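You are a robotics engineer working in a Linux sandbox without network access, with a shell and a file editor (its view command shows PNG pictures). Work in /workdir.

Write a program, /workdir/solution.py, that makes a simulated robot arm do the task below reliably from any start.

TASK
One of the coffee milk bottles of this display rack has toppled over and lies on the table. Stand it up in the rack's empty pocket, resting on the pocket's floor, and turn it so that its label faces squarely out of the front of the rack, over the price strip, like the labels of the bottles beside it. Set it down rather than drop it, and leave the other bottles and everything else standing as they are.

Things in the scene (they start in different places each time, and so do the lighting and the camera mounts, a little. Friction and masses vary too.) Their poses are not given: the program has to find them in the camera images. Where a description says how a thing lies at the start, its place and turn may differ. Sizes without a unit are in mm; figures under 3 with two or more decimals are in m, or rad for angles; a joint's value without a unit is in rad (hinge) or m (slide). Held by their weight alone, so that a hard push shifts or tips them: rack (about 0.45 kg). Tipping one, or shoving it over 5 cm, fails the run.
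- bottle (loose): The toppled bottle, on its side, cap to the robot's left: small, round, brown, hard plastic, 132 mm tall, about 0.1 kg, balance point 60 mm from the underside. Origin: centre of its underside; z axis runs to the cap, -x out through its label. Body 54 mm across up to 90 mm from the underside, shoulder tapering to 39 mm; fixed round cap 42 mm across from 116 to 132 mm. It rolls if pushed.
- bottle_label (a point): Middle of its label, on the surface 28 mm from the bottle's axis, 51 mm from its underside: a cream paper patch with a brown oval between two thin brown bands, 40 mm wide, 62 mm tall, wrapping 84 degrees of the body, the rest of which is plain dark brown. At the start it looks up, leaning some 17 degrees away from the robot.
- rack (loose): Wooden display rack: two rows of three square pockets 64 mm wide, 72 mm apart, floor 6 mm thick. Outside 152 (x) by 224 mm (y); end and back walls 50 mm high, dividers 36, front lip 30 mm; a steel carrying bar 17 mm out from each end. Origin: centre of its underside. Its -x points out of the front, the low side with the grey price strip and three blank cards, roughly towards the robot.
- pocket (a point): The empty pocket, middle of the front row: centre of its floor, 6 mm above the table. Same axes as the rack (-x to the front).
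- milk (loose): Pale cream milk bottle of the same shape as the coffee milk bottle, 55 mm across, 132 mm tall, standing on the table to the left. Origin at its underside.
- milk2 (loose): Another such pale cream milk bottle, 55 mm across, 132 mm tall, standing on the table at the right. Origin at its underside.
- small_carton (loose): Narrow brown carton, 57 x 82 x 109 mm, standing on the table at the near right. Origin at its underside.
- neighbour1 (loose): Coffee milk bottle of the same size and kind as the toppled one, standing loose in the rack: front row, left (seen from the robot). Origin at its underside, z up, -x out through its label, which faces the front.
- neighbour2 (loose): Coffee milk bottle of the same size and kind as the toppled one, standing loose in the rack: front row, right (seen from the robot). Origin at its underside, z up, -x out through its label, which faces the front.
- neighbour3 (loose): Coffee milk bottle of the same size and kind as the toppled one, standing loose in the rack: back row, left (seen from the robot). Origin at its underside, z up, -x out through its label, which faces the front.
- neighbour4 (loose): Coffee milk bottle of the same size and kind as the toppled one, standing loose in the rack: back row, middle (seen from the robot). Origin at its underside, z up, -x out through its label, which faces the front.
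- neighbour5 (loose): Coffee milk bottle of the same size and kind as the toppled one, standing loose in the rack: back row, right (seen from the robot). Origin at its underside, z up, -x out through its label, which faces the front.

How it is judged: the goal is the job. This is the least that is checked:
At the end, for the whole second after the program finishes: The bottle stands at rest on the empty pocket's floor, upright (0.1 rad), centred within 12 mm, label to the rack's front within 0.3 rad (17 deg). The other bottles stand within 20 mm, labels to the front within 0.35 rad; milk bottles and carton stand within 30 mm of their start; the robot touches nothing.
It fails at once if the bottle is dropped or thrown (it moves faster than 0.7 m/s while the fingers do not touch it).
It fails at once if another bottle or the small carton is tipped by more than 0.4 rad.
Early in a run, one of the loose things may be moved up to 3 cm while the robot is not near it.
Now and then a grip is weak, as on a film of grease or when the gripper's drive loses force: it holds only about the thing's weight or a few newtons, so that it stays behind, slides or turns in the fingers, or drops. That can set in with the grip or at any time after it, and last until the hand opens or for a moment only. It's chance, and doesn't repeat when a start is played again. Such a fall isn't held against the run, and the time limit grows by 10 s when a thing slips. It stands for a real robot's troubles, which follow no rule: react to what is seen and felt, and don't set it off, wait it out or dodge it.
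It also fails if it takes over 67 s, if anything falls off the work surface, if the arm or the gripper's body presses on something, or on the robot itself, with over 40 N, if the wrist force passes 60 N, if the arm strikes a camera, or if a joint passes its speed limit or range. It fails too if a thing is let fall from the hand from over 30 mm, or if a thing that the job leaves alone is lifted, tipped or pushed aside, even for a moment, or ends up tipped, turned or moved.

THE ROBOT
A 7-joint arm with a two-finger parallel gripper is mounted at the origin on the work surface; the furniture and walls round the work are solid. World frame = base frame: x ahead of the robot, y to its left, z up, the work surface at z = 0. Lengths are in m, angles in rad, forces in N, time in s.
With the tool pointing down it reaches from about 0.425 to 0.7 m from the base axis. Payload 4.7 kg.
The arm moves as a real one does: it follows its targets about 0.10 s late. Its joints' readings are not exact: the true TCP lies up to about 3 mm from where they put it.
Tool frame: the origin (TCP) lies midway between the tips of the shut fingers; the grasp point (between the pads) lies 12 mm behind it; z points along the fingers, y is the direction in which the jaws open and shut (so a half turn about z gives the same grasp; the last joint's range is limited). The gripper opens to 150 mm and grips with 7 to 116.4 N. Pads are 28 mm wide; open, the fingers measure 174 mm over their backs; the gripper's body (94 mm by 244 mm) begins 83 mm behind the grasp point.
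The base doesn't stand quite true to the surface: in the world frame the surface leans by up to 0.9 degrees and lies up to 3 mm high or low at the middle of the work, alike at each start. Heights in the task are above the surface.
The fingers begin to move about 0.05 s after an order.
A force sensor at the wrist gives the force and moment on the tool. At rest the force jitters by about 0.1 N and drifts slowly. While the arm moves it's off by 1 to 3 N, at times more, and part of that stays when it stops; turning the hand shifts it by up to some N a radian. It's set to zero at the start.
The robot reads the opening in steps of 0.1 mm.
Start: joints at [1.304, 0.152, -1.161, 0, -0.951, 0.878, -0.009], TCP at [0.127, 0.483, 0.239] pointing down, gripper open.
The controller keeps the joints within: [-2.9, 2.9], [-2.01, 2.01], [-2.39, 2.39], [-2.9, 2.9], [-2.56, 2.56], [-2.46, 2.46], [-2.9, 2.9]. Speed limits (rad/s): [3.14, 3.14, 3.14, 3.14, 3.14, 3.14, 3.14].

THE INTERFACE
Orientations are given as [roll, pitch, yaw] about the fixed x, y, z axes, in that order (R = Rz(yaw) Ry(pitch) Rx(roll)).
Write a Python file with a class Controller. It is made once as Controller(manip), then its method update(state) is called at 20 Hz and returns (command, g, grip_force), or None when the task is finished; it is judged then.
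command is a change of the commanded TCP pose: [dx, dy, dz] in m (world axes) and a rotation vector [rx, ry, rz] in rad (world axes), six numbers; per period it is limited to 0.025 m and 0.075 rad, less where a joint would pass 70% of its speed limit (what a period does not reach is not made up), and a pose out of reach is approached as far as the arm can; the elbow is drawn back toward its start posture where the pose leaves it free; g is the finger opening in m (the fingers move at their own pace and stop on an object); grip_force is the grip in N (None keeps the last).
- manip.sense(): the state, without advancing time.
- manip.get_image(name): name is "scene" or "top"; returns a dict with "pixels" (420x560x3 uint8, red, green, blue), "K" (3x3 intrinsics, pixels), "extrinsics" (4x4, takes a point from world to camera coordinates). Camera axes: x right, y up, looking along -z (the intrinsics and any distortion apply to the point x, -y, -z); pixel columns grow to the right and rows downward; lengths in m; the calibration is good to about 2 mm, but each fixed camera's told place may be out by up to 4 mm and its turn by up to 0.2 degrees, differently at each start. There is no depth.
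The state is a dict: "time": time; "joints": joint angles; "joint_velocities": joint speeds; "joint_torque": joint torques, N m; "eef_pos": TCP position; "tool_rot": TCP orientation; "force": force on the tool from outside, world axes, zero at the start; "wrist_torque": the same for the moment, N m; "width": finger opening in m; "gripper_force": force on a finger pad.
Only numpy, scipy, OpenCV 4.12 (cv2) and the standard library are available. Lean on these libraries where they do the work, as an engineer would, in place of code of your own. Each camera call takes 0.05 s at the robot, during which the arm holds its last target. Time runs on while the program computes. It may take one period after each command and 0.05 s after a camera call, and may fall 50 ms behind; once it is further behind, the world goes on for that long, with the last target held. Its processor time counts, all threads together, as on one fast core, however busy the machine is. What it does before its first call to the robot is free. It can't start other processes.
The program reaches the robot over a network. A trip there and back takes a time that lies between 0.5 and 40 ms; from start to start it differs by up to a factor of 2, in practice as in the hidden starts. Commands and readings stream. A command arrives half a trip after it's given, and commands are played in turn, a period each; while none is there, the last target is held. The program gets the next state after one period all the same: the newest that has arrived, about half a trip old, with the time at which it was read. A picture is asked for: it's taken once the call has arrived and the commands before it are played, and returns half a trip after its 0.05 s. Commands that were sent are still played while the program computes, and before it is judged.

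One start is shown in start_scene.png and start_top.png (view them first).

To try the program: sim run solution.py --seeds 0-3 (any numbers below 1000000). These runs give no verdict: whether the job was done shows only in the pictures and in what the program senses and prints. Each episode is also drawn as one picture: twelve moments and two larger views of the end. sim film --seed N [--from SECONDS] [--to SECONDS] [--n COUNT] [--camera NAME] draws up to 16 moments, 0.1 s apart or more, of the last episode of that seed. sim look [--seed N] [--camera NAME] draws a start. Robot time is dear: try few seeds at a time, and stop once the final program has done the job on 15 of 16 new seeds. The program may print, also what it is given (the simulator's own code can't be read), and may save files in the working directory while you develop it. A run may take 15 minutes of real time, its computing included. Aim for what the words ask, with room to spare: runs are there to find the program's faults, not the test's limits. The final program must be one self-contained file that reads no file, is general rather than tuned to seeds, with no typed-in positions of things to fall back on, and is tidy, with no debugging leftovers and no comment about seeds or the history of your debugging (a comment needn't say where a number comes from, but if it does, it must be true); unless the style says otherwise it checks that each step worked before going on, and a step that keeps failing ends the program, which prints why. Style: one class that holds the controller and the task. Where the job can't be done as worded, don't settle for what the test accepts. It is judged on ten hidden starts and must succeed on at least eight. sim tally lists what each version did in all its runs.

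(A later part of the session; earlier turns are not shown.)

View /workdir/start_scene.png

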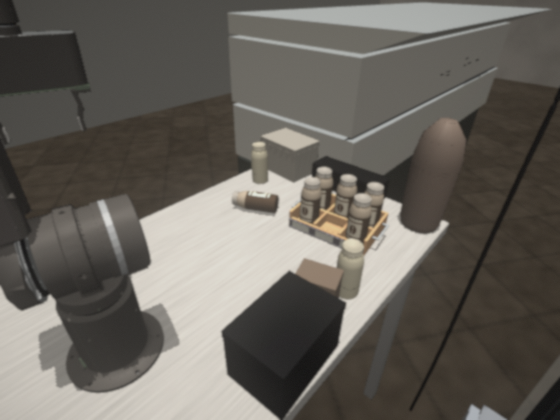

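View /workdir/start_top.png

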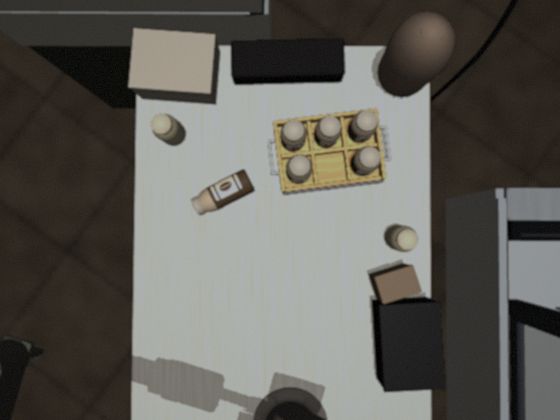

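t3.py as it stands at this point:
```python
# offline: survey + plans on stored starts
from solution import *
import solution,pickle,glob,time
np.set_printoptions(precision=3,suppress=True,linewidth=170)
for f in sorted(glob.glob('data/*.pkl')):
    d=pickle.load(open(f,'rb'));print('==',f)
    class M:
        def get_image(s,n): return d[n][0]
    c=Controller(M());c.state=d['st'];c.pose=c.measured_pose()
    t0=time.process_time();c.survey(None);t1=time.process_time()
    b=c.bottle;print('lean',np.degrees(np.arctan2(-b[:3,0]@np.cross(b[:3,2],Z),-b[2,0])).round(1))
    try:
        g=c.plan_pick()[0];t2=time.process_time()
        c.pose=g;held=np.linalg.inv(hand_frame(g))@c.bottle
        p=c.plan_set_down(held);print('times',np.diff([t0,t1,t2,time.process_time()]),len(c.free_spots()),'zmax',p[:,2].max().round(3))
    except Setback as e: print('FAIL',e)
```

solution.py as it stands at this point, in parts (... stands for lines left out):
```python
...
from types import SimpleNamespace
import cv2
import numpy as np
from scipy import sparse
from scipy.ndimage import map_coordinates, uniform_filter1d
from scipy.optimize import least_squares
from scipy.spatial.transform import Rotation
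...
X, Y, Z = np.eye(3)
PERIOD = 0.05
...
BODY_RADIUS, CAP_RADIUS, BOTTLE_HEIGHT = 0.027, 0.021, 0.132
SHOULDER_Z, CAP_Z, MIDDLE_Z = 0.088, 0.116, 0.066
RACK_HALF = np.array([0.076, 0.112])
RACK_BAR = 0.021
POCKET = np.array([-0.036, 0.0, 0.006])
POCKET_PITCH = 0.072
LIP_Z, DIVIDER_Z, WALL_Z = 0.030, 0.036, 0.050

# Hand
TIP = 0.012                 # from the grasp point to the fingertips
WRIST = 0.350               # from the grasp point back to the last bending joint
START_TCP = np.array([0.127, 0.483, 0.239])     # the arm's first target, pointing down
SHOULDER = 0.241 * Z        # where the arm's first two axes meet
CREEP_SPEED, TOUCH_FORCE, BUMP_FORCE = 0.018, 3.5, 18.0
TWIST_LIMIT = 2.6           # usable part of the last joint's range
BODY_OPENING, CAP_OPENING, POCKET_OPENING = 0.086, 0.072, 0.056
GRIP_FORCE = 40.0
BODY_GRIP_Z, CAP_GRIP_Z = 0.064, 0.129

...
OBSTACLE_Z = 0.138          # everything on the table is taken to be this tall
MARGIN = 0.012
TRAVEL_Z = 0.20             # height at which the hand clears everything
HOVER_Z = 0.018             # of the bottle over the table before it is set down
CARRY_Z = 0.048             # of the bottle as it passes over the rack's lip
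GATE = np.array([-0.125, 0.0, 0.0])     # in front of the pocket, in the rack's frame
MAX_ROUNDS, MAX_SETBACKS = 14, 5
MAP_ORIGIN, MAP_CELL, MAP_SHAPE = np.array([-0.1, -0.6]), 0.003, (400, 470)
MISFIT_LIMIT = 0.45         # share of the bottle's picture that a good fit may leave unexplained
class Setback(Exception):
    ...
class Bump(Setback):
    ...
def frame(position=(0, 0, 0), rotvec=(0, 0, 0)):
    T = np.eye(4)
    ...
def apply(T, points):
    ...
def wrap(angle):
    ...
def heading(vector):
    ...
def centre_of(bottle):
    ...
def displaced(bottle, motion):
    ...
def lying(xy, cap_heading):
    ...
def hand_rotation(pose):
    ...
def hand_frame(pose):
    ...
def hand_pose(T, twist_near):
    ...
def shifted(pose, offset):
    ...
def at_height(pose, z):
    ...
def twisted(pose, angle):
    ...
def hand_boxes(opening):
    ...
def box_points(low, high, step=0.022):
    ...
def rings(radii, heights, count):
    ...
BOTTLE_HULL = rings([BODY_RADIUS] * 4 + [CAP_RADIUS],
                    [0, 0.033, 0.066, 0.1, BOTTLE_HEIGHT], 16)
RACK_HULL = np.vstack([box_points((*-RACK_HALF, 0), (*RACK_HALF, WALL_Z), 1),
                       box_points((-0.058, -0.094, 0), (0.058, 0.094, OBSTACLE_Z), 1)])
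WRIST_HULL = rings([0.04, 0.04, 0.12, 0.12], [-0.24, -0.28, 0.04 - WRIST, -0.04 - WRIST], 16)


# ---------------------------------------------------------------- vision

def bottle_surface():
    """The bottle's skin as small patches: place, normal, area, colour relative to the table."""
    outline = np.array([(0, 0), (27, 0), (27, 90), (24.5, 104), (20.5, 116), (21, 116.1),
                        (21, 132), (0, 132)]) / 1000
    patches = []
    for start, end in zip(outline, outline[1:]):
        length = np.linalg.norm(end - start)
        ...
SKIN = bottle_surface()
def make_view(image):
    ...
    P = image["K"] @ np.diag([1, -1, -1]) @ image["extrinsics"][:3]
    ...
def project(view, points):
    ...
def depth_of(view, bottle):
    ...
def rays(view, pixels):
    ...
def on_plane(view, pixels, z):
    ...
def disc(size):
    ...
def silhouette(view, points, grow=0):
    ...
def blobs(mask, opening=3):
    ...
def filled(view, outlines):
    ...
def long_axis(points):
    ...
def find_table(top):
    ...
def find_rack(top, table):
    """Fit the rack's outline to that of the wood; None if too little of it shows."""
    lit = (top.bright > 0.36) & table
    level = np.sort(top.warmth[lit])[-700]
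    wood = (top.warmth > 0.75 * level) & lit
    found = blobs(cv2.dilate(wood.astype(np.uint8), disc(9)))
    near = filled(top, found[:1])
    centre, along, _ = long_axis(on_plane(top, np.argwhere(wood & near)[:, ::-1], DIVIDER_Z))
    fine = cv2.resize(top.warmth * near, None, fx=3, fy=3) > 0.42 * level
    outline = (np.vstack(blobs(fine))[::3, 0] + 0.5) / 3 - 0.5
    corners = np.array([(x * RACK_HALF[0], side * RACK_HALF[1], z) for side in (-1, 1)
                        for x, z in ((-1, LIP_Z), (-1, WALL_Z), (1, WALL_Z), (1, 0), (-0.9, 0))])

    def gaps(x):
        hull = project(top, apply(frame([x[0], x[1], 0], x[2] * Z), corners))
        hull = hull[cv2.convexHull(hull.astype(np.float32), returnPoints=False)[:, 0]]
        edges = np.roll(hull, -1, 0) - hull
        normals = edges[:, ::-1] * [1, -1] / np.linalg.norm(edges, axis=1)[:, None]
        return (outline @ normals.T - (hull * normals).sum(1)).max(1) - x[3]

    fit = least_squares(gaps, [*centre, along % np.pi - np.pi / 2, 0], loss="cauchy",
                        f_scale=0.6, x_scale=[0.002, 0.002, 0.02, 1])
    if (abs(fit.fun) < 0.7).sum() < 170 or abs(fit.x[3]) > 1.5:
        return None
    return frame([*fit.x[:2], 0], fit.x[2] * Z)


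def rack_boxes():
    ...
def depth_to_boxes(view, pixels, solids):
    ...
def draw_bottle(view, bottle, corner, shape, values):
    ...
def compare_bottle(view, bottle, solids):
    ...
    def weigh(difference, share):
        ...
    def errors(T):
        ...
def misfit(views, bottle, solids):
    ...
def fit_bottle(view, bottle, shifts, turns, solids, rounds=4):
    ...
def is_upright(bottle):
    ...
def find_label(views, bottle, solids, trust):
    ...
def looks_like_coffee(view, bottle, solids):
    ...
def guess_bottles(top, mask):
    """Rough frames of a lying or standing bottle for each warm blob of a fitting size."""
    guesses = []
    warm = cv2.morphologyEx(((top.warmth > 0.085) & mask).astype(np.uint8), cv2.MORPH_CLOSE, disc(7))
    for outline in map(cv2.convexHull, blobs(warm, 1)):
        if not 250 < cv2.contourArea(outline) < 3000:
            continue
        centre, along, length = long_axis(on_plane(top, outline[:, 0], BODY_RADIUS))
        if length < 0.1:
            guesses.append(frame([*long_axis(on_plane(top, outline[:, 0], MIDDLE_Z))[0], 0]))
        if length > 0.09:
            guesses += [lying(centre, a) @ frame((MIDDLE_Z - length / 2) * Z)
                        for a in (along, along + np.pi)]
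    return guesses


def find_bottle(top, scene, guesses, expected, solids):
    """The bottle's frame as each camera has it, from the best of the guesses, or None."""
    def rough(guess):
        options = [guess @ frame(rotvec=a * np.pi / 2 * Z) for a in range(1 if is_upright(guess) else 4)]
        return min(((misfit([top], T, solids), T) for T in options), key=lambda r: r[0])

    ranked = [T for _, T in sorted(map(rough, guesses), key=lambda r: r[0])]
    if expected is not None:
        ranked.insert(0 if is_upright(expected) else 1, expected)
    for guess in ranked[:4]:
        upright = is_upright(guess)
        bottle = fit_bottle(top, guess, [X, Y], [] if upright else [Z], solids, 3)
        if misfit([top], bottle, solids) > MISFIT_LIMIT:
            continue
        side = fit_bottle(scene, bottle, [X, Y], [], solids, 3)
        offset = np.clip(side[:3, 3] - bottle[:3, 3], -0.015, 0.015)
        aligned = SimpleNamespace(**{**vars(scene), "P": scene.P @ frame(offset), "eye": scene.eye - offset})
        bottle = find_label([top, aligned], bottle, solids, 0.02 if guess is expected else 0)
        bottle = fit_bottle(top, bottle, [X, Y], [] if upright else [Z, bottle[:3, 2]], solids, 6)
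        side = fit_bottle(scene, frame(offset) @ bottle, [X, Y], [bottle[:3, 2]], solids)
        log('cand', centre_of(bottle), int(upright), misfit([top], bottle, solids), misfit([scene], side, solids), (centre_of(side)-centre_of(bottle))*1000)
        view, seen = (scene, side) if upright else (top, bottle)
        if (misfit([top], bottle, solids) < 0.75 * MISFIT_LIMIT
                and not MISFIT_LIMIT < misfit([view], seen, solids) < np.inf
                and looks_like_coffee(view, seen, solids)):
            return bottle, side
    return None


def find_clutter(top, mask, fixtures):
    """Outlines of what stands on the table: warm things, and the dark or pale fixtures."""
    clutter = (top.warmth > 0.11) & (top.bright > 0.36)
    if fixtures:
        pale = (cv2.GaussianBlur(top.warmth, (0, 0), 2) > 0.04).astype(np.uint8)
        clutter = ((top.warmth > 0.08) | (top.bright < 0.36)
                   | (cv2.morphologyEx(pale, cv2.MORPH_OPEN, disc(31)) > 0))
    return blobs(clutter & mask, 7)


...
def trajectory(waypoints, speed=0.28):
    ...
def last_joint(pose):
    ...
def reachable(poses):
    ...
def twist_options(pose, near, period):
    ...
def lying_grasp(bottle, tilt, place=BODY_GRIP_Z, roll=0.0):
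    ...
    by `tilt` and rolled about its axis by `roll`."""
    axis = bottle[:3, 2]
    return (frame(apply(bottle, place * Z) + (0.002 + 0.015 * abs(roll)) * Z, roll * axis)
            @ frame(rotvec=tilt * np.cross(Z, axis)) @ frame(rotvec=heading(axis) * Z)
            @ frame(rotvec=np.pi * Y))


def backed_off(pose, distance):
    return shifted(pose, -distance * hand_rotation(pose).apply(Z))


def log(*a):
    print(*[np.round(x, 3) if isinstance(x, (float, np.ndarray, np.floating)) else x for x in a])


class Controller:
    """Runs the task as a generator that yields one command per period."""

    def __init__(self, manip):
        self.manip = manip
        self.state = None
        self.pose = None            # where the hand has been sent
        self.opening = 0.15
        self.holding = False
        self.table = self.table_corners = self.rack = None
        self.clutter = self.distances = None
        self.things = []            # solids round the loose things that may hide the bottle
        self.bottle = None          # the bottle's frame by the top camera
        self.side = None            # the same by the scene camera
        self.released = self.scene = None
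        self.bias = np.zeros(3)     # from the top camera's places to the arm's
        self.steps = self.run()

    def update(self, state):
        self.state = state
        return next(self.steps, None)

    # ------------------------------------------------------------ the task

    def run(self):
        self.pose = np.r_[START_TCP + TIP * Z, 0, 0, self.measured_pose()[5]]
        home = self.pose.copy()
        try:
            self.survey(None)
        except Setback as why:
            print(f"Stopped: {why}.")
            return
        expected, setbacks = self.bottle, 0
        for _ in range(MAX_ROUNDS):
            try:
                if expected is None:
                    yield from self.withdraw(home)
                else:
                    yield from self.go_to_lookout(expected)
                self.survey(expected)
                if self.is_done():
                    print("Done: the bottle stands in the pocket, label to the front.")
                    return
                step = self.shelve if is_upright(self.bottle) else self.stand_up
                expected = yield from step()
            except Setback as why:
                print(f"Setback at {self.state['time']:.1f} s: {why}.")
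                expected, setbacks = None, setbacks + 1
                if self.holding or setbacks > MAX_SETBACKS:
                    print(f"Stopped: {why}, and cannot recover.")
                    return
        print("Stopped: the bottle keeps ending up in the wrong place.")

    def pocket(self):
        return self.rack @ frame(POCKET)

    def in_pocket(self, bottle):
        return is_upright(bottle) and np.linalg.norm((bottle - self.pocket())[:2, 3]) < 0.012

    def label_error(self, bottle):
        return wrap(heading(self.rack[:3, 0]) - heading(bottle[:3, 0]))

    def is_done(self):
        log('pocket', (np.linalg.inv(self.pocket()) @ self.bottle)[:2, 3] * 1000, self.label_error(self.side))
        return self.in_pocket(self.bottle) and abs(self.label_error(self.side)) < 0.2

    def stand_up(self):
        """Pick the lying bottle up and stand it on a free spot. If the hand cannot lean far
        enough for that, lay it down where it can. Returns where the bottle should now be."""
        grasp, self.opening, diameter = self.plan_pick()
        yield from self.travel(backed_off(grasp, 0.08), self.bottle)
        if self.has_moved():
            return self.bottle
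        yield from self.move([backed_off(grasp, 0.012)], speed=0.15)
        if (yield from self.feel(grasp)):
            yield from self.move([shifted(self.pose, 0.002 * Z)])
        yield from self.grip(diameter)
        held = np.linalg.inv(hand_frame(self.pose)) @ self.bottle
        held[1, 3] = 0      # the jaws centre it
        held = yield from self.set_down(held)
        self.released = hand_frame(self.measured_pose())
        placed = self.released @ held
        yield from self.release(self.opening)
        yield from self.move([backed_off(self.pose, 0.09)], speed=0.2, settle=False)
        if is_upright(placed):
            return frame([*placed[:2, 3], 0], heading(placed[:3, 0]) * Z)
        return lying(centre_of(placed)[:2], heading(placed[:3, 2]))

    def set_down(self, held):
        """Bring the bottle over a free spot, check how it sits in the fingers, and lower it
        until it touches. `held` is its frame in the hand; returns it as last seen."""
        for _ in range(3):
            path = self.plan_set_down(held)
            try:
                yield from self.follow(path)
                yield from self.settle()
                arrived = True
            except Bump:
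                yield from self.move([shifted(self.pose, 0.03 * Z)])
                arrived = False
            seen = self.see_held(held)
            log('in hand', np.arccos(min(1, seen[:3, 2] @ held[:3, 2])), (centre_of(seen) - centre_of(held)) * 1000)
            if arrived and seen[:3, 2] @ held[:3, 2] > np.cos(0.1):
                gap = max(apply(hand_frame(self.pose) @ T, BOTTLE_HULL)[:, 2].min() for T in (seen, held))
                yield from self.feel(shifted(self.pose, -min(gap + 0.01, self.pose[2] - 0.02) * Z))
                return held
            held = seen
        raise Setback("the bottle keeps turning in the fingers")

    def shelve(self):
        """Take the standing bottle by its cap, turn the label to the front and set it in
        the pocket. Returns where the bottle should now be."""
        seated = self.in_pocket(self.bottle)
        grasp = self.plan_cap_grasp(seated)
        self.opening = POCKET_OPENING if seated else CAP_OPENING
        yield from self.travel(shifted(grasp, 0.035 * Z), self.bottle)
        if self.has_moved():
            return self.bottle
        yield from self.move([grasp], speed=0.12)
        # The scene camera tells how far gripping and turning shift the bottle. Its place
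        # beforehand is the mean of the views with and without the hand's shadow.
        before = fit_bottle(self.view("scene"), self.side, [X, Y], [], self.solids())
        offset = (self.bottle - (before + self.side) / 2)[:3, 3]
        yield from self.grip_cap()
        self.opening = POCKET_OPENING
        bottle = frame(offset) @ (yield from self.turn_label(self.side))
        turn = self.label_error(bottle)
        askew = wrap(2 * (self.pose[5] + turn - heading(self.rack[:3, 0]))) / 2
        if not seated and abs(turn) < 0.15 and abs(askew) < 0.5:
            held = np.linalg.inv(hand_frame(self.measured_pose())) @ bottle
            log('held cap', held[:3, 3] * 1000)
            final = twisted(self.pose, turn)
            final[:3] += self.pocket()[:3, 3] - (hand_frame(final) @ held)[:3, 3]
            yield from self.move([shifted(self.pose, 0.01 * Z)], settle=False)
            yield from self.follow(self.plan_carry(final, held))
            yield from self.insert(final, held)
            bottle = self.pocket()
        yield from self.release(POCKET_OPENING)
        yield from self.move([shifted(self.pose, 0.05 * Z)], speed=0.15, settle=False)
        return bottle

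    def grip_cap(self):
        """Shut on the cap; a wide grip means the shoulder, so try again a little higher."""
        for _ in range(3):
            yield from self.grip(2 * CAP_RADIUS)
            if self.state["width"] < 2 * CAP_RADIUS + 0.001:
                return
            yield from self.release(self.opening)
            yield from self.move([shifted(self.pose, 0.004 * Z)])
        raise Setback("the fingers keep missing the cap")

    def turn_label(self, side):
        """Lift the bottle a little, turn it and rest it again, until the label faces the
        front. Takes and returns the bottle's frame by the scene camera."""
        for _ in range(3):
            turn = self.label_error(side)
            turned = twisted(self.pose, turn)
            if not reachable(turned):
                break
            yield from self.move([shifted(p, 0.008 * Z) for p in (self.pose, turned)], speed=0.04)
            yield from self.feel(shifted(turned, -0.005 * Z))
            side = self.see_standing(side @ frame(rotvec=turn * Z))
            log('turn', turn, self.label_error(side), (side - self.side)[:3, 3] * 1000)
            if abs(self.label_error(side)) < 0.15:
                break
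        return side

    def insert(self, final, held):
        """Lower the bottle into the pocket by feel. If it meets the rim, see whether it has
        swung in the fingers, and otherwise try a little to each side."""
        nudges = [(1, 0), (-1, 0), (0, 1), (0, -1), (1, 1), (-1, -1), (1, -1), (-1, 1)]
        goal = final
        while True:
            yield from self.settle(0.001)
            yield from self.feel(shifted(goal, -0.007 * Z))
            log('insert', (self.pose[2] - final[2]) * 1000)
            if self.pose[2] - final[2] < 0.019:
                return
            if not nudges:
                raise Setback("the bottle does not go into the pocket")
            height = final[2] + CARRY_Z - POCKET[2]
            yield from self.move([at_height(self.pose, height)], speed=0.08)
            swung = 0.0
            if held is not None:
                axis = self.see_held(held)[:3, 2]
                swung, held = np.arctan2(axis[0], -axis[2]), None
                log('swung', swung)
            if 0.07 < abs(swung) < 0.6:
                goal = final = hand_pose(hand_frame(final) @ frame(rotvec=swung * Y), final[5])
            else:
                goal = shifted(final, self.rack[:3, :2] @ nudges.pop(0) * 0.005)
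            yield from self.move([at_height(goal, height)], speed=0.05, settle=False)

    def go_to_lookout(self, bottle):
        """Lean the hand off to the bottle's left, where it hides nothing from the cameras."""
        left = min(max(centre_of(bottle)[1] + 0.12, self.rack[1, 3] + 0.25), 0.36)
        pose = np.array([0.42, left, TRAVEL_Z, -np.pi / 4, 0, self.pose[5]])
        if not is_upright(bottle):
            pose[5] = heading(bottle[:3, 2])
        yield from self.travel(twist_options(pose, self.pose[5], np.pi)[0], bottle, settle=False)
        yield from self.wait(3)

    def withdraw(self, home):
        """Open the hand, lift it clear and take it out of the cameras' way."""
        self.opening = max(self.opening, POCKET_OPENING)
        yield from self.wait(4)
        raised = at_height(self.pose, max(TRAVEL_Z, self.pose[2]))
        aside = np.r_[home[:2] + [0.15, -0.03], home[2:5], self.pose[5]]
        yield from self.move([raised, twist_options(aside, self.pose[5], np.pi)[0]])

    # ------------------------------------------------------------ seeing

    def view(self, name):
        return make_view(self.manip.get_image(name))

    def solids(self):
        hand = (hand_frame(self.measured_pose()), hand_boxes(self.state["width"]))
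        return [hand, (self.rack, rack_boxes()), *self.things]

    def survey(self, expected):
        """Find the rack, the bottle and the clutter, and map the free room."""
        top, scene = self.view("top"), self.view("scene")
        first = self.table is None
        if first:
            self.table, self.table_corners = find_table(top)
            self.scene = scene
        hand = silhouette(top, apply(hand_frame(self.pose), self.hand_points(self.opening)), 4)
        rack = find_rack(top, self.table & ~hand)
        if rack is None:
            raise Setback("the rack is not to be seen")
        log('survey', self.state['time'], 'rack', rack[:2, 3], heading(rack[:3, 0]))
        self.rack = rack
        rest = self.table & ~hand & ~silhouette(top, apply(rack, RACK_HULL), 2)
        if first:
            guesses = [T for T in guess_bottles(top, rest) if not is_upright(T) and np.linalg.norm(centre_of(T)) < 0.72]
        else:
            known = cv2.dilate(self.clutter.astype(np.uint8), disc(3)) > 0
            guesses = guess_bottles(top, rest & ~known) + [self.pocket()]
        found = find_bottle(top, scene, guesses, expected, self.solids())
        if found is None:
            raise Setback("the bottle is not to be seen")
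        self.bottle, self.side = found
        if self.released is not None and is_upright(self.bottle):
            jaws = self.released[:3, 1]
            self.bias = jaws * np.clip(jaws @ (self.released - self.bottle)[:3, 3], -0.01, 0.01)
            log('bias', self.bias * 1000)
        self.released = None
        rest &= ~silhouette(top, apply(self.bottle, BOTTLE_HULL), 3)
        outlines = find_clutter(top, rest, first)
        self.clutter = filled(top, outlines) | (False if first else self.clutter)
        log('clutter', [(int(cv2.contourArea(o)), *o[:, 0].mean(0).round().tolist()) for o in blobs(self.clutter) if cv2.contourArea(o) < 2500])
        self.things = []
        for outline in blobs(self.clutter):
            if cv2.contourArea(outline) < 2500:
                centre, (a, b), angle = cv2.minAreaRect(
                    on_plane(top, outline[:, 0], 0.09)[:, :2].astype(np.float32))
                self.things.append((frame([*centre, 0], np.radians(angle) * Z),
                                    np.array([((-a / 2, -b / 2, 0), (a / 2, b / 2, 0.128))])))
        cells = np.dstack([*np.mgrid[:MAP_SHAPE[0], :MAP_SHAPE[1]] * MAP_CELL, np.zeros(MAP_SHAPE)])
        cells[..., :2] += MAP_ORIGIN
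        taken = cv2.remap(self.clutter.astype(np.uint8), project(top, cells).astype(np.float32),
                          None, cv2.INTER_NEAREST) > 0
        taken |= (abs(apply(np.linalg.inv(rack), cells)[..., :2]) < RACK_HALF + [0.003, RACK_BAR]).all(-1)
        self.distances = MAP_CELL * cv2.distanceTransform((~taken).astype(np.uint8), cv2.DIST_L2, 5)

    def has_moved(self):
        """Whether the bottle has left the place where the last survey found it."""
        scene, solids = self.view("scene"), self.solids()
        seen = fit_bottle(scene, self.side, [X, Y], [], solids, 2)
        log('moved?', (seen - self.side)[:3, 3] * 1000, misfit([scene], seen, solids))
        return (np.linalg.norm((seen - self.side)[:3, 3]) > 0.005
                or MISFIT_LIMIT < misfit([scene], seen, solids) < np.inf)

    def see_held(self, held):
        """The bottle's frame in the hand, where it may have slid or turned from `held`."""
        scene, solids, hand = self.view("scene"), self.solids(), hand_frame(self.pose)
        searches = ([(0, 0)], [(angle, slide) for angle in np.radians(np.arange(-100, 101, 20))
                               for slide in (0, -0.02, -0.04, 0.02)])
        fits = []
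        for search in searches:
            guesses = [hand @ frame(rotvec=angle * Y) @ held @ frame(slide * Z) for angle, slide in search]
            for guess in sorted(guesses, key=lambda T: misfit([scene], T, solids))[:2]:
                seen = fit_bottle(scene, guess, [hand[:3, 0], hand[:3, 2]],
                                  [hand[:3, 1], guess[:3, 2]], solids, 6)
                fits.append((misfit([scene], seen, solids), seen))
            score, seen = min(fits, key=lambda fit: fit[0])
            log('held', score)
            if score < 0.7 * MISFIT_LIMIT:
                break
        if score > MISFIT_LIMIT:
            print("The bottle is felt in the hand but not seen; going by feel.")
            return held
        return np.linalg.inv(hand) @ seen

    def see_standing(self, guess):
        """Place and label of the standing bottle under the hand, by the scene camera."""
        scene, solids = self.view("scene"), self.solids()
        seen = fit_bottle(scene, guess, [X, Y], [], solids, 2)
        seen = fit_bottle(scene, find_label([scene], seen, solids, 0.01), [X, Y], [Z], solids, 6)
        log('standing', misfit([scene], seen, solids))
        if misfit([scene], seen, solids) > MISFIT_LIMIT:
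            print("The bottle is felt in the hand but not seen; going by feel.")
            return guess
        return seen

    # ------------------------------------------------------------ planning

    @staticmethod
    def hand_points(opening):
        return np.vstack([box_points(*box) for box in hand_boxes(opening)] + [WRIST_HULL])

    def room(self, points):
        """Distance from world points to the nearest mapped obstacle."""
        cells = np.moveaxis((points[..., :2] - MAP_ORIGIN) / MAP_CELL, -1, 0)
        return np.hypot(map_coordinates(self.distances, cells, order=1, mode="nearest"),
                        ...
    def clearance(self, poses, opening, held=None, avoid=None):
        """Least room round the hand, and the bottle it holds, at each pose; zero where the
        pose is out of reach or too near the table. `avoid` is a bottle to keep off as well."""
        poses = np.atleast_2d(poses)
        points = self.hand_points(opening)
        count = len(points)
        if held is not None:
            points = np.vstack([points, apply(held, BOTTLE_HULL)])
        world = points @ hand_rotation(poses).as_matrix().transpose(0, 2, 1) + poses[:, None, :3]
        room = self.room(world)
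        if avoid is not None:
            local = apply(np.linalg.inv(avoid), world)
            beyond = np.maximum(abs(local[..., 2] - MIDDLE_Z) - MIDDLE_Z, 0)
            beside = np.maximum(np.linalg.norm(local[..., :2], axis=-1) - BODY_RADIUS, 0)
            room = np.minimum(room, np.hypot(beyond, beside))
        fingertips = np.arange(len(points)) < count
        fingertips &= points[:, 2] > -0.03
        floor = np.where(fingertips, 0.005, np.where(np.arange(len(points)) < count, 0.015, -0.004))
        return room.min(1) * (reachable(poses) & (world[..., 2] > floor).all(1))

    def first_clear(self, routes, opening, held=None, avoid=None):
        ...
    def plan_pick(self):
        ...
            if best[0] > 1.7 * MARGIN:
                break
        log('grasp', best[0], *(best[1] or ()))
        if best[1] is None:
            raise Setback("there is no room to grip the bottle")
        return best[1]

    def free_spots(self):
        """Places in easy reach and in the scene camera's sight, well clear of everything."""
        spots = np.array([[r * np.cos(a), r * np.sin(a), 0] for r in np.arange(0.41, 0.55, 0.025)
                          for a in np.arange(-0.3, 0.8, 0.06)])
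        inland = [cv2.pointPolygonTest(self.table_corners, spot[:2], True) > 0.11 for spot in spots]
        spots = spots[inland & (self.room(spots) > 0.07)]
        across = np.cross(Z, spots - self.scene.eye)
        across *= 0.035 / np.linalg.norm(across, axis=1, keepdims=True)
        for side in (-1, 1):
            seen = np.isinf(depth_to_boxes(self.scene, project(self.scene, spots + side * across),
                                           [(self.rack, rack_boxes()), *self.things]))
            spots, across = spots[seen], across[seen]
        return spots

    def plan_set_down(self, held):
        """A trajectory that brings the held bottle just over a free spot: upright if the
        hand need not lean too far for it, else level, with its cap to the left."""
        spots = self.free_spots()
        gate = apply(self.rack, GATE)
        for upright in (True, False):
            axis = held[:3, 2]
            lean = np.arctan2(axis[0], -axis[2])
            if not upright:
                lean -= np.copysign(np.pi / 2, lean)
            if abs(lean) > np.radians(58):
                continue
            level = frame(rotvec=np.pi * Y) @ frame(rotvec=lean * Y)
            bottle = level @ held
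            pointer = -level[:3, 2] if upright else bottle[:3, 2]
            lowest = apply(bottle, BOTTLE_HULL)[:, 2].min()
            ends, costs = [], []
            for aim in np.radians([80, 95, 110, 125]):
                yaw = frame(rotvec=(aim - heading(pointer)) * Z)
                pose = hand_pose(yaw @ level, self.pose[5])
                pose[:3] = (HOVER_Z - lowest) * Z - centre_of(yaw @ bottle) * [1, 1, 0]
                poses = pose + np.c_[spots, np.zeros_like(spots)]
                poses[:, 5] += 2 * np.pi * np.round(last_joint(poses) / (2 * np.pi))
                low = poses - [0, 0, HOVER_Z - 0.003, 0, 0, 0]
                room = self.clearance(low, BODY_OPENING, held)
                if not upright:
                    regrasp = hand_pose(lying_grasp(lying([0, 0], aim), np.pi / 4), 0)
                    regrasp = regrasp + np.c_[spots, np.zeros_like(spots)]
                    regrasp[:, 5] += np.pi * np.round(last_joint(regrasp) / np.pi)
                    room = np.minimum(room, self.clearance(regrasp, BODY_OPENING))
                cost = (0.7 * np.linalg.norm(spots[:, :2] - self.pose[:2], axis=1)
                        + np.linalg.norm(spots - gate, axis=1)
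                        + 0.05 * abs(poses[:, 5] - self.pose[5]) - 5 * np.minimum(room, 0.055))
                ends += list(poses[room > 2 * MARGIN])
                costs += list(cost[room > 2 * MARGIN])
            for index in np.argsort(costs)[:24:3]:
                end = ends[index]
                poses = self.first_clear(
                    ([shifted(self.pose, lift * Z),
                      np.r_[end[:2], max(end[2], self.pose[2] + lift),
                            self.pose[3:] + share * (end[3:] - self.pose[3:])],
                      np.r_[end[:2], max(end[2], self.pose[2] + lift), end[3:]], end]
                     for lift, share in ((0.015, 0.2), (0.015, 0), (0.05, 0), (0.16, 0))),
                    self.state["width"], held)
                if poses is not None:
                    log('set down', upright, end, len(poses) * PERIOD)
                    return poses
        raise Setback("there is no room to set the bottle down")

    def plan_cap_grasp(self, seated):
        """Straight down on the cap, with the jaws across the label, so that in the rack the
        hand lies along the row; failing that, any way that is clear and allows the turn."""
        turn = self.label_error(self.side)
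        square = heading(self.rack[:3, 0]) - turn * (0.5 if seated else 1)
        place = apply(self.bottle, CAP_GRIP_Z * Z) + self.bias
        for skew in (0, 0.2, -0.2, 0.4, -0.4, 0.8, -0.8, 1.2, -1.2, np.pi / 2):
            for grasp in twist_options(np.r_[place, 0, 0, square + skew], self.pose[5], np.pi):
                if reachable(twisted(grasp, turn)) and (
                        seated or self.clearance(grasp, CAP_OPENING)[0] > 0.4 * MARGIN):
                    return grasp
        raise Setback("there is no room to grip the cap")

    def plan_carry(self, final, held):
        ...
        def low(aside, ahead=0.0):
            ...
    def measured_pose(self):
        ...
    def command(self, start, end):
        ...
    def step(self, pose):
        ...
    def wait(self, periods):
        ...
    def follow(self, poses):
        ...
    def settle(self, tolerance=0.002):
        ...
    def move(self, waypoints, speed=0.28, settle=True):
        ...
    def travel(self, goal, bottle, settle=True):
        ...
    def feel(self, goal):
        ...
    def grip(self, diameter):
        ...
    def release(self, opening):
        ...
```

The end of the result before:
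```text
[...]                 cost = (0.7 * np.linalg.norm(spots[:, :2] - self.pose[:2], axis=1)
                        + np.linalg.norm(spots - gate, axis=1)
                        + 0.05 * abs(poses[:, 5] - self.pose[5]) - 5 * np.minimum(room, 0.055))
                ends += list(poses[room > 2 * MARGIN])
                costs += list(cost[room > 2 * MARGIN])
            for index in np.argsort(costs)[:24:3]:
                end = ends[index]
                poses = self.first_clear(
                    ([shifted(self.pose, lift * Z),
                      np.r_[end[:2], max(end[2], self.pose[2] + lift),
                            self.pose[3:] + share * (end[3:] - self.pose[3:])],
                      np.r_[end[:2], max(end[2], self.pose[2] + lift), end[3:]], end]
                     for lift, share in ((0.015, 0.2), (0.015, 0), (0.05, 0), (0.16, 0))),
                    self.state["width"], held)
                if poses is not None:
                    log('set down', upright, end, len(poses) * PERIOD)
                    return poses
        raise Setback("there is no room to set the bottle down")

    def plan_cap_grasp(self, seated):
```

```bash
cd /workdir; python3 - <<'E'
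s=open('solution.py').read()
def rep(a,b,n=1):
    global s
    assert s.count(a)>=1,a
    s=s.replace(a,b)
def between(a,b,new):
    global s
    i=s.index(a);j=s.index(b,i);s=s[:i]+new+s[j:]
between("        self.table = self.table_corners = self.rack","        self.steps",'''        self.scene = None           # the first scene view, for its lines of sight
        self.table = None           # mask in the top view
        self.table_corners = None
        self.clutter = None         # mask in the top view of all that has been seen on the table
        self.distances = None       # map of the distance to the nearest obstacle
        self.things = []            # solids round the loose things that may hide the bottle
        self.rack = None
        self.bottle = None          # the bottle's frame by the top camera
        self.side = None            # the same by the scene camera
        self.doubted = None         # the bottle's frame when it last seemed to have moved
        self.released = None        # the hand's frame when it last let go of the bottle
        self.bias = np.zeros(3)     # from the top camera's places to the arm's
''')
between("    def survey(self","    def see_held",'''    def survey(self, expected):
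        """Find the rack, the bottle and the clutter, and map the free room."""
        top, scene = self.view("top"), self.view("scene")
        released, self.released = self.released, None
        first = self.clutter is None
        if first:
            self.table, self.table_corners = find_table(top)
            self.scene = scene
        mask = self.table & ~silhouette(top, apply(hand_frame(self.pose), hand_points(self.opening)), 4)
        self.rack = find_rack(top, mask)
        log('survey', self.state['time'], 'rack', self.rack[:2, 3], heading(self.rack[:3, 0]))
        mask &= ~silhouette(top, apply(self.rack, RACK_HULL), 2)
        if first:
            guesses = [T for T in guess_bottles(top, mask) if not is_upright(T)]
        else:
            known = cv2.dilate(self.clutter.astype(np.uint8), disc(3)) > 0
            guesses = guess_bottles(top, mask & ~known) + [self.pocket()]
        self.bottle, self.side = find_bottle(top, scene, guesses, expected, self.solids())
        if released is not None and is_upright(self.bottle):
            # The bottle was left midway between the jaws, wherever the camera puts it.
            jaws = released[:3, 1]
            self.bias = jaws * np.clip(jaws @ (released - self.bottle)[:3, 3], -0.01, 0.01)
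        mask &= ~silhouette(top, apply(self.bottle, BOTTLE_HULL), 3)
        clutter = find_clutter(top, mask, fixtures=first)
        self.clutter = clutter if first else clutter | self.clutter
        log('clutter', [(int(cv2.contourArea(o)), *o[:, 0].mean(0).round().tolist()) for o in blobs(self.clutter) if cv2.contourArea(o) < 2500])
        self.things = [solid_round(top, outline) for outline in blobs(self.clutter)
                       if cv2.contourArea(outline) < 2500]
        self.distances = distance_map(top, self.clutter, self.rack)

    def has_moved(self):
        """Whether the bottle seems to have left the place where the last survey found it,
        unless that survey was itself a second look that found it unmoved."""
        if self.doubted is not None and np.linalg.norm((self.doubted - self.bottle)[:3, 3]) < 0.003:
            return False
        scene, solids = self.view("scene"), self.solids()
        seen = fit_bottle(scene, self.side, [X, Y], [], solids, 2)
        log('moved?', (seen - self.side)[:3, 3] * 1000, misfit([scene], seen, solids))
        moved = (np.linalg.norm((seen - self.side)[:3, 3]) > 0.005
                 or MISFIT_LIMIT < misfit([scene], seen, solids) < np.inf)
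        self.doubted = self.bottle if moved else None
        return moved

''')
rep('''    return blobs(clutter & mask, 7)
''','''    return filled(top, blobs(clutter & mask, 7))


def solid_round(top, outline):
    """A bottle-high box round a blob of the top view."""
    centre, size, angle = cv2.minAreaRect(on_plane(top, outline[:, 0], 0.09)[:, :2].astype(np.float32))
    half = np.array(size) / 2
    return frame([*centre, 0], np.radians(angle) * Z), np.array([[(*-half, 0), (*half, 0.128)]])


def distance_map(top, clutter, rack):
    """For each cell of the table, the distance to the rack or to ground that clutter hides."""
    cells = np.dstack([*np.mgrid[:MAP_SHAPE[0], :MAP_SHAPE[1]] * MAP_CELL, np.zeros(MAP_SHAPE)])
    cells[..., :2] += MAP_ORIGIN
    taken = cv2.remap(clutter.astype(np.uint8), project(top, cells).astype(np.float32),
                      None, cv2.INTER_NEAREST) > 0
    taken |= (abs(apply(np.linalg.inv(rack), cells)[..., :2]) < RACK_HALF + [0.003, RACK_BAR]).all(-1)
    return MAP_CELL * cv2.distanceTransform((~taken).astype(np.uint8), cv2.DIST_L2, 5)
''')
rep('"""Outlines of what stands on the table: warm things, and the dark or pale fixtures."""','"""Mask of the warm things on the table and, if asked, of the dark or pale fixtures,\n    which can only be told from the arm while it is out of the picture."""')
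rep("; None if too little of it shows.",".")
rep("> 1.5:\n        return None",'> 1.5:\n        raise Setback("the rack is not to be seen")')
rep("from the best of the guesses, or None.","from the best of the guesses.")
rep("            return bottle, side\n    return None",'            return bottle, side\n    raise Setback("the bottle is not to be seen")')
rep("    return guesses\n","    return [T for T in guesses if np.linalg.norm(centre_of(T)[:2]) < REACH]\n")
rep("SHOULDER = 0.241","REACH = 0.72\nSHOULDER = 0.241")
between("    @staticmethod\n    def hand_points","    def room","")
s=s.replace("self.hand_points(","hand_points(")
rep("\n\n# ---------------------------------------------------------------- vision",'''

def hand_points(opening):
    return np.vstack([box_points(*box) for box in hand_boxes(opening)] + [WRIST_HULL])


# ---------------------------------------------------------------- vision''')
rep('''        count = len(points)
        if held is not None:
            points = np.vstack([points, apply(held, BOTTLE_HULL)])
''','''        floor = np.where(points[:, 2] > -0.03, 0.005, 0.015)    # fingertips may go lower
        if held is not None:
            points = np.vstack([points, apply(held, BOTTLE_HULL)])
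            floor = np.r_[floor, np.full(len(BOTTLE_HULL), -0.004)]
''')
between("        fingertips = np.arange","        return room.min(1)","")
between("    def free_spots","    def plan_cap_grasp",'''    def free_spots(self):
        """Places in easy reach that are well clear of everything, and a cost for each: the
        way there and on to the rack, and more if the scene camera cannot see it."""
        spots = np.array([[r * np.cos(a), r * np.sin(a), 0] for r in np.arange(0.385, 0.55, 0.025)
                          for a in np.arange(-0.3, 0.8, 0.06)])
        inland = [cv2.pointPolygonTest(self.table_corners, spot[:2], True) > 0.11 for spot in spots]
        spots = spots[inland & (self.room(spots) > 0.07)]
        costs = (0.7 * np.linalg.norm(spots[:, :2] - self.pose[:2], axis=1)
                 + np.linalg.norm(spots - apply(self.rack, GATE), axis=1))
        across = np.cross(Z, spots - self.scene.eye)
        across *= 0.035 / np.linalg.norm(across, axis=1, keepdims=True)
        for edge in (spots - across, spots + across):
            costs += 0.5 * np.isfinite(depth_to_boxes(self.scene, project(self.scene, edge),
                                                      [(self.rack, rack_boxes()), *self.things]))
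        return spots, costs

    def set_down_poses(self, held, upright):
        """Clear hand poses, best first, that hold the bottle just over a free spot: upright
        with the hand leaning away to the left, or lying with its cap to the left."""
        lean = swing_in_hand(held)
        if not upright:
            lean -= np.copysign(np.pi / 2, lean)
        spots, spot_costs = self.free_spots()
        if abs(lean) > np.radians(58) or not len(spots):
            return []
        hand = frame(rotvec=np.pi * Y) @ frame(rotvec=lean * Y)
        bottle = hand @ held
        lowest = apply(bottle, BOTTLE_HULL)[:, 2].min()
        options = []
        for aim in np.radians([80, 95, 110, 125]):
            yaw = frame(rotvec=(aim - heading(-hand[:3, 2] if upright else bottle[:3, 2])) * Z)
            place = (HOVER_Z - lowest) * Z - centre_of(yaw @ bottle) * [1, 1, 0]
            poses = spread(frame(place) @ yaw @ hand, spots, 2 * np.pi)
            room = self.clearance(shifted(poses, (0.003 - HOVER_Z) * Z), BODY_OPENING, held)
            if not upright:
                regrasps = spread(lying_grasp(lying([0, 0], aim), np.pi / 4), spots, np.pi)
                room = np.minimum(room, self.clearance(regrasps, BODY_OPENING))
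            costs = spot_costs + 0.05 * abs(poses[:, 5] - self.pose[5]) - 5 * np.minimum(room, 0.055)
            options += zip(costs[room > 2 * MARGIN], poses[room > 2 * MARGIN])
        return [pose for _, pose in sorted(options, key=lambda option: option[0])]

    def plan_set_down(self, held):
        """A trajectory to a set-down pose, an upright one if possible. It stays low, and does
        most of its turning over the spot, so that a bottle that slips has not far to fall."""
        def route(end, lift, early):
            start = shifted(self.pose, lift * Z)
            above = at_height(end, max(end[2], start[2]))
            return [start, np.r_[above[:3], start[3:] + early * (end - start)[3:]], above, end]

        for upright in (True, False):
            for end in self.set_down_poses(held, upright)[:36:4]:
                routes = [route(end, *way) for way in ((0.015, 0.2), (0.015, 0), (0.05, 0), (0.16, 0))]
                poses = self.first_clear(routes, self.state["width"], held)
                if poses is not None:
                    log('set down', upright, end, len(poses) * PERIOD, poses[:, 2].max())
                    return poses
        raise Setback("there is no room to set the bottle down")

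''')
rep("def backed_off(",'''def spread(hand, spots, period):
    """Poses of a hand frame moved out to each spot, with the twist that suits the last joint."""
    poses = hand_pose(hand, 0) + np.c_[spots, np.zeros_like(spots)]
    poses[:, 5] += period * np.round(last_joint(poses) / period)
    return poses


def swing_in_hand(held):
    """How far about the jaws' axis the bottle is turned from hanging straight below the hand."""
    return np.arctan2(held[0, 2], -held[2, 2])


def backed_off(''')
rep('''                axis = self.see_held(held)[:3, 2]
                swung, held = np.arctan2(axis[0], -axis[2]), None
''','''                swung, held = swing_in_hand(self.see_held(held)), None
''')
open('solution.py','w').write(s)
E
sed -i 's/len(c.free_spots())/len(c.free_spots()[0])/' t3.py; OMP_NUM_THREADS=1 python3 t3.py | grep -e "set down" -e FAIL -e Error
mk(){ cp dev.py f_$1.py; cat >> f_$1.py <<E
MODE='$1'
Rec=Controller
class Controller(Rec):
    t0=None; cap=False
    def plan_set_down(s,held):
        p=Rec.plan_set_down(s,held)
        if s.t0 is None and MODE in('spin','spin2','brief','stay'):
            s.t0=s.state['time']+len(p)*.05*{'spin':.55,'spin2':.38,'brief':.6,'stay':0}[MODE]
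        return p
    def plan_carry(s,final,held):
        if MODE=='rim': final[:2]+=s.rack[:2,1]*.008
        p=Rec.plan_carry(s,final,held)
        if s.t0 is None and MODE in('carry','gate'):
            s.t0=s.state['time']+.05*(8 if MODE=='carry' else int(np.argmax(p[:,2]>final[2]+.038)))
        return p
    def update(s,st):
        r=Rec.update(s,st)
        if r and s.t0 is not None and 0<st['time']-s.t0<(.12 if MODE=='brief' else .9) and s.holding:
            return r[0],getattr(s,'w0',0)+.003,r[2]
        s.w0=st['width']
        return r
E
}
for m in spin spin2 brief stay carry gate rim; do mk $m; done
i=11; for m in spin brief carry rim; do sim run f_$m.py --seeds $i > o_$m.txt; i=$((i+1)); done; for m in spin brief carry rim; do echo "#### $m"; grep -v -e clutter -e coffee o_$m.txt; done
```

```text
set down True [ 0.456  0.057  0.082 -0.644 -0.451 -0.96 ] 2.75 0.082
set down False [0.455 0.169 0.047 0.16  0.058 1.92 ] 1.2 0.047
set down False [ 0.453  0.08   0.047 -0.002 -0.001  1.92 ] 0.85 0.047
set down True [ 0.397  0.099  0.082 -0.641 -0.449 -0.96 ] 2.7 0.082
set down True [ 0.367  0.115  0.082 -0.641 -0.449 -0.96 ] 4.0 0.189
set down True [ 0.397  0.099  0.082 -0.644 -0.451 -0.96 ] 2.8 0.082
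set down True [ 0.427  0.08   0.082 -0.644 -0.451 -0.96 ] 2.6 0.082
set down False [ 0.416  0.127  0.047 -0.001 -0.     1.658] 1.1 0.047
set down False [ 0.377  0.157  0.047 -0.327 -0.119  1.92 ] 1.35 0.047
set down False [0.447 0.107 0.047 0.    0.    1.658] 0.75 0.047
set down True [ 0.451  0.084  0.082 -0.644 -0.451 -0.96 ] 3.85 0.189
set down True [ 0.458  0.029  0.082 -0.644 -0.451 -0.96 ] 2.55 0.082
set down True [ 0.47   0.117  0.082 -0.644 -0.451 -0.96 ] 2.7 0.082
set down True [ 0.373  0.093  0.082 -0.643 -0.451 -0.96 ] 4.5 0.189
set down True [ 0.367  0.115  0.082 -0.644 -0.451 -0.96 ] 2.55 0.082
set down False [0.466 0.206 0.047 0.658 0.239 1.92 ] 0.9 0.047
set down True [ 0.359  0.137  0.082 -0.64  -0.448 -0.96 ] 2.75 0.082
set down False [0.464 0.141 0.047 0.518 0.045 1.658] 1.05 0.047
set down True [ 0.431  0.054  0.082 -0.641 -0.449 -0.96 ] 2.65 0.082
set down False [0.448 0.108 0.047 0.286 0.2   2.182] 0.9 0.047
set down True [ 0.397  0.099  0.082 -0.641 -0.449 -0.96 ] 2.6 0.082
set down False [ 0.397  0.175  0.047 -0.004  0.001  1.396] 0.7 0.047
set down True [ 0.391  0.123  0.082 -0.641 -0.449 -0.96 ] 2.7 0.082
set down False [ 0.456  0.046  0.047 -0.004 -0.     1.658] 1.2 0.047
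#### spin
seed 11: ran (48.03 s, 3.35 s of it while the program computed)
  peaks (forces smoothed over 0.04 s; joint_speed as a share of its limit): {'wrist_N': 12.4, 'joint_speed': 0.42}
  printed:
    survey 0.0 rack [ 0.57  -0.146] -0.281
    cand [0.522 0.117 0.027] 0 0.113 0.175 [-1.655 -1.81   0.   ]
    survey 2.867 rack [ 0.57  -0.146] -0.282
    cand [0.522 0.117 0.027] 0 0.116 0.175 [-1.618 -1.834  0.   ]
    pocket [-41.559 188.161] 2.465
    grasp 0.032 [0.523 0.115 0.029 0.322 0.134 1.964] 0.086 0.054
    moved? [-5.831 12.015  0.   ] 0.531
    survey 7.683 rack [ 0.57  -0.146] -0.282
    cand [0.514 0.142 0.027] 0 0.116 0.191 [-2.582 -2.288 -0.   ]
    pocket [-56.71  210.208] 2.462
    grasp 0.023 [0.515 0.14  0.029 0.483 0.201 1.965] 0.086 0.054
    moved? [-0.114  0.146  0.   ] 0.219
    touch False -0.72 28.733 27.703
    grip 13.608 53.227 39.993
    set down False [0.441 0.134 0.047 0.43  0.301 2.182] 0.9 0.047
    held 0.203
    in hand 0.065 [13.583 -0.    16.085]
    touch True 5.179 44.325 40.549
    survey 18.65 rack [ 0.57  -0.147] -0.282
    cand [0.436 0.131 0.027] 0 0.127 0.163 [-1.96  -2.322  0.   ]
    pocket [-121.576  184.693] 2.315
    grasp 0.085 [ 0.437  0.13   0.029 -0.672 -0.406  2.114] 0.086 0.054
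    moved? [-0.121 -0.211  0.   ] 0.182
    touch False -0.152 29.32 28.577
    grip 23.433 53.126 39.957
    set down True [ 0.409 -0.023  0.082 -0.738 -0.269 -1.222] 4.5 0.189
    held 0.145
    in hand 0.033 [ 3.88  -0.     2.447]
    touch True 7.887 67.533 65.799
    survey 31.842 rack [ 0.57  -0.146] -0.281
    cand [ 0.405 -0.024  0.066] 1 0.225 0.115 [0.739 0.109 0.   ]
    pocket [-155.951   71.701] 0.661
    moved? [0.277 0.285 0.   ] 0.108
    grip 35.425 41.107 40.004
    touch True 9.569 128.642 124.392
    standing 0.111
    turn 0.661 -0.045 [ 0.411 -0.783  0.   ]
    held cap [  4.291  -3.761 128.566]
    carry low True
    touch True 6.285 135.705 133.366
    insert 1.539
    survey 46.3 rack [ 0.57  -0.146] -0.282
    cand [ 0.537 -0.137  0.072] 1 0.225 0.094 [-0.352  0.31   0.   ]
    pocket [ 1.881 -0.179] -0.001
    Done: the bottle stands in the pocket, label to the front.
    saved 65222
seed 11 drawn, picture: /workdir/pics/film_38_11.png
1 run
#### brief
seed 12: ran (59.3 s, 3.86 s of it while the program computed)
  peaks (forces smoothed over 0.04 s; joint_speed as a share of its limit): {'wrist_N': 14.07, 'joint_speed': 0.52}
  printed:
    survey 0.0 rack [ 0.522 -0.078] -0.195
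    cand [0.402 0.273 0.027] 0 0.156 0.285 [-4.201 -8.652  0.   ]
    survey 2.717 rack [ 0.522 -0.078] -0.195
    cand [0.402 0.273 0.027] 0 0.152 0.282 [-4.214 -8.595  0.   ]
    pocket [-100.197  277.795] 2.288
    grasp 0.181 [ 0.403  0.272  0.029 -0.621 -0.481  2.229] 0.086 0.054
    moved? [-8.03  3.36  0.  ] 0.432
    survey 6.367 rack [ 0.522 -0.078] -0.194
    cand [0.389 0.282 0.027] 0 0.152 0.276 [-4.738 -9.294  0.   ]
    pocket [-114.545  284.324] 2.286
    grasp 0.196 [ 0.39   0.281  0.029 -0.62  -0.482  2.232] 0.086 0.054
    moved? [-0.07  -0.098  0.   ] 0.277
    touch False 0.262 29.205 28.576
    grip 11.342 53.126 39.928
    set down True [ 0.373  0.093  0.082 -0.643 -0.451 -0.96 ] 4.5 0.189
    Setback at 14.4 s: the bottle has slipped from the fingers.
    survey 16.842 rack [ 0.522 -0.078] -0.195
    cand [0.577 0.115 0.027] 0 0.116 0.27 [ -3.655 -10.683   0.   ]
    pocket [ 30.718 137.071] 0.328
    grasp 0.024 [ 0.576  0.113  0.029 -0.151  0.087  1.048] 0.086 0.054
    moved? [-2.747 -2.873  0.   ] 0.331
    touch False -0.534 29.482 28.409
    grip 22.417 53.025 39.997
    set down False [ 0.407  0.151  0.047 -0.172  0.03   1.396] 2.4 0.189
    held 0.312
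    in hand 0.056 [ 4.838 -0.     1.863]
    touch True 7.39 27.568 26.013
    survey 29.125 rack [ 0.522 -0.08 ] -0.197
    cand [0.41  0.153 0.027] 0 0.128 0.273 [-4.376 -6.667  0.   ]
    pocket [-118.26   140.682] -0.009
    grasp 0.062 [ 0.41   0.151  0.029 -0.772  0.146  1.383] 0.086 0.054
    moved? [0.278 0.116 0.   ] 0.263
    touch False -0.878 28.99 28.576
    grip 33.383 52.924 16.885
    set down True [ 0.373  0.093  0.082 -0.643 -0.45  -0.96 ] 2.35 0.082
    held 0.292
    in hand 0.013 [-0.07   0.     5.141]
    touch True 3.695 68.195 66.7
    survey 39.45 rack [ 0.522 -0.08 ] -0.197
    cand [0.379 0.097 0.066] 1 0.148 0.25 [-0.522 -5.406  0.   ]
    pocket [-138.347  145.394] -2.84
    moved? [-0.542 -0.611  0.   ] 0.248
    grip 44.892 41.107 40.001
    touch True 10.292 128.42 124.442
    standing 0.207
    turn -2.84 -0.08 [-1.902 -0.001 -0.   ]
    held cap [ -0.571   3.488 128.378]
    carry low True
    touch True 5.348 135.869 134.078
    insert 1.891
    survey 57.508 rack [ 0.522 -0.08 ] -0.197
    cand [ 0.487 -0.074  0.072] 1 0.161 0.152 [-1.581 -4.341  0.   ]
    pocket [ 1.228 -1.004] 0.032
    Done: the bottle stands in the pocket, label to the front.
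    saved 42651
seed 12 drawn, picture: /workdir/pics/film_39_12.png
1 run
#### carry
seed 13: ran (40.59 s, 2.54 s of it while the program computed)
  peaks (forces smoothed over 0.04 s; joint_speed as a share of its limit): {'wrist_N': 12.01, 'joint_speed': 0.46}
  printed:
    survey 0.0 rack [ 0.532 -0.008] -0.143
    cand [0.393 0.273 0.027] 0 0.1 0.158 [-6.113 -1.657  0.   ]
    survey 2.742 rack [ 0.532 -0.008] -0.143
    cand [0.387 0.246 0.027] 0 0.096 0.166 [-6.046 -1.888  0.   ]
    pocket [-111.785  172.477] 2.639
    grasp 0.117 [ 0.388  0.244  0.029 -0.736 -0.273  1.926] 0.086 0.054
    moved? [-0.046 -0.049  0.   ] 0.165
    touch False -0.76 29.153 27.942
    grip 7.617 53.025 39.994
    set down True [ 0.359  0.137  0.082 -0.644 -0.451 -0.96 ] 2.7 0.082
    held 0.153
    in hand 0.015 [-0.826 -0.    -1.863]
    touch True 5.807 62.635 60.398
    survey 14.533 rack [ 0.532 -0.008] -0.143
    cand [0.366 0.139 0.066] 1 0.191 0.15 [-2.93   0.725  0.   ]
    pocket [-149.519  121.824] 0.469
    moved? [-0.215 -0.628  0.   ] 0.121
    grip 18.108 41.107 40.004
    touch True 7.951 128.755 125.307
    standing 0.109
    turn 0.469 -0.059 [-1.064 -2.175  0.   ]
    held cap [ -1.517   0.406 128.702]
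    carry low True
    Setback at 22.4 s: the bottle has slipped from the fingers.
    survey 24.925 rack [ 0.532 -0.008] -0.143
    cand [0.399 0.078 0.066] 1 0.159 0.174 [-2.587  1.249  0.   ]
    pocket [-108.051   66.045] -0.066
    moved? [-1.124 -1.621  0.   ] 0.169
    grip 29.192 41.107 39.989
    touch True 9.077 128.336 124.407
    standing 0.145
    turn -0.066 0.012 [ 0.508 -1.87   0.   ]
    held cap [ -3.416   1.789 128.312]
    carry low True
    touch True 4.273 135.128 134.012
    insert 1.216
    survey 38.917 rack [ 0.532 -0.008] -0.143
    cand [ 0.496 -0.002  0.072] 1 0.151 0.158 [-3.416 -0.262  0.   ]
    pocket [-0.097  1.216] 0.009
    Done: the bottle stands in the pocket, label to the front.
    saved 61972
seed 13 drawn, picture: /workdir/pics/film_40_13.png
1 run
#### rim
seed 14: ran (31.74 s, 1.94 s of it while the program computed)
  peaks (forces smoothed over 0.04 s; joint_speed as a share of its limit): {'wrist_N': 11.93, 'joint_speed': 0.42}
  printed:
    survey 0.0 rack [ 0.504 -0.128] 0.219
    cand [0.47  0.128 0.027] 0 0.126 0.223 [-1.376 -1.945  0.   ]
    survey 2.8 rack [ 0.504 -0.128] 0.218
    cand [0.491 0.123 0.027] 0 0.125 0.229 [-1.121 -1.922  0.   ]
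    pocket [ 84.414 181.713] 3.038
    grasp 0.026 [ 0.492  0.121  0.029 -0.829 -0.274  1.89 ] 0.086 0.054
    moved? [0.154 0.267 0.   ] 0.214
    touch False -0.148 29.301 28.616
    grip 7.308 53.126 39.964
    set down True [ 0.47   0.117  0.082 -0.573 -0.401 -0.96 ] 2.7 0.082
    held 0.27
    in hand 0.004 [ 0.992  0.    -0.017]
    touch True 6.174 69.184 67.598
    survey 13.567 rack [ 0.504 -0.128] 0.219
    cand [0.473 0.124 0.066] 1 0.163 0.225 [3.398 1.592 0.   ]
    pocket [ 59.914 252.468] 0.892
    moved? [-0.179 -1.284  0.   ] 0.224
    grip 17.05 41.107 40.0
    touch True 9.226 130.626 125.304
    standing 0.149
    turn 0.892 -0.052 [0.04  0.567 0.   ]
    held cap [ -2.563   2.19  130.595]
    carry low False
    touch True 5.374 138.479 137.195
    insert 2.284
    survey 29.958 rack [ 0.504 -0.128] 0.219
    cand [ 0.471 -0.129  0.072] 1 0.202 0.179 [ 1.737 -0.09   0.   ]
    pocket [3.548 5.532] 0.006
    Done: the bottle stands in the pocket, label to the front.
    saved 41913
seed 14 drawn, picture: /workdir/pics/film_41_14.png
1 run
```

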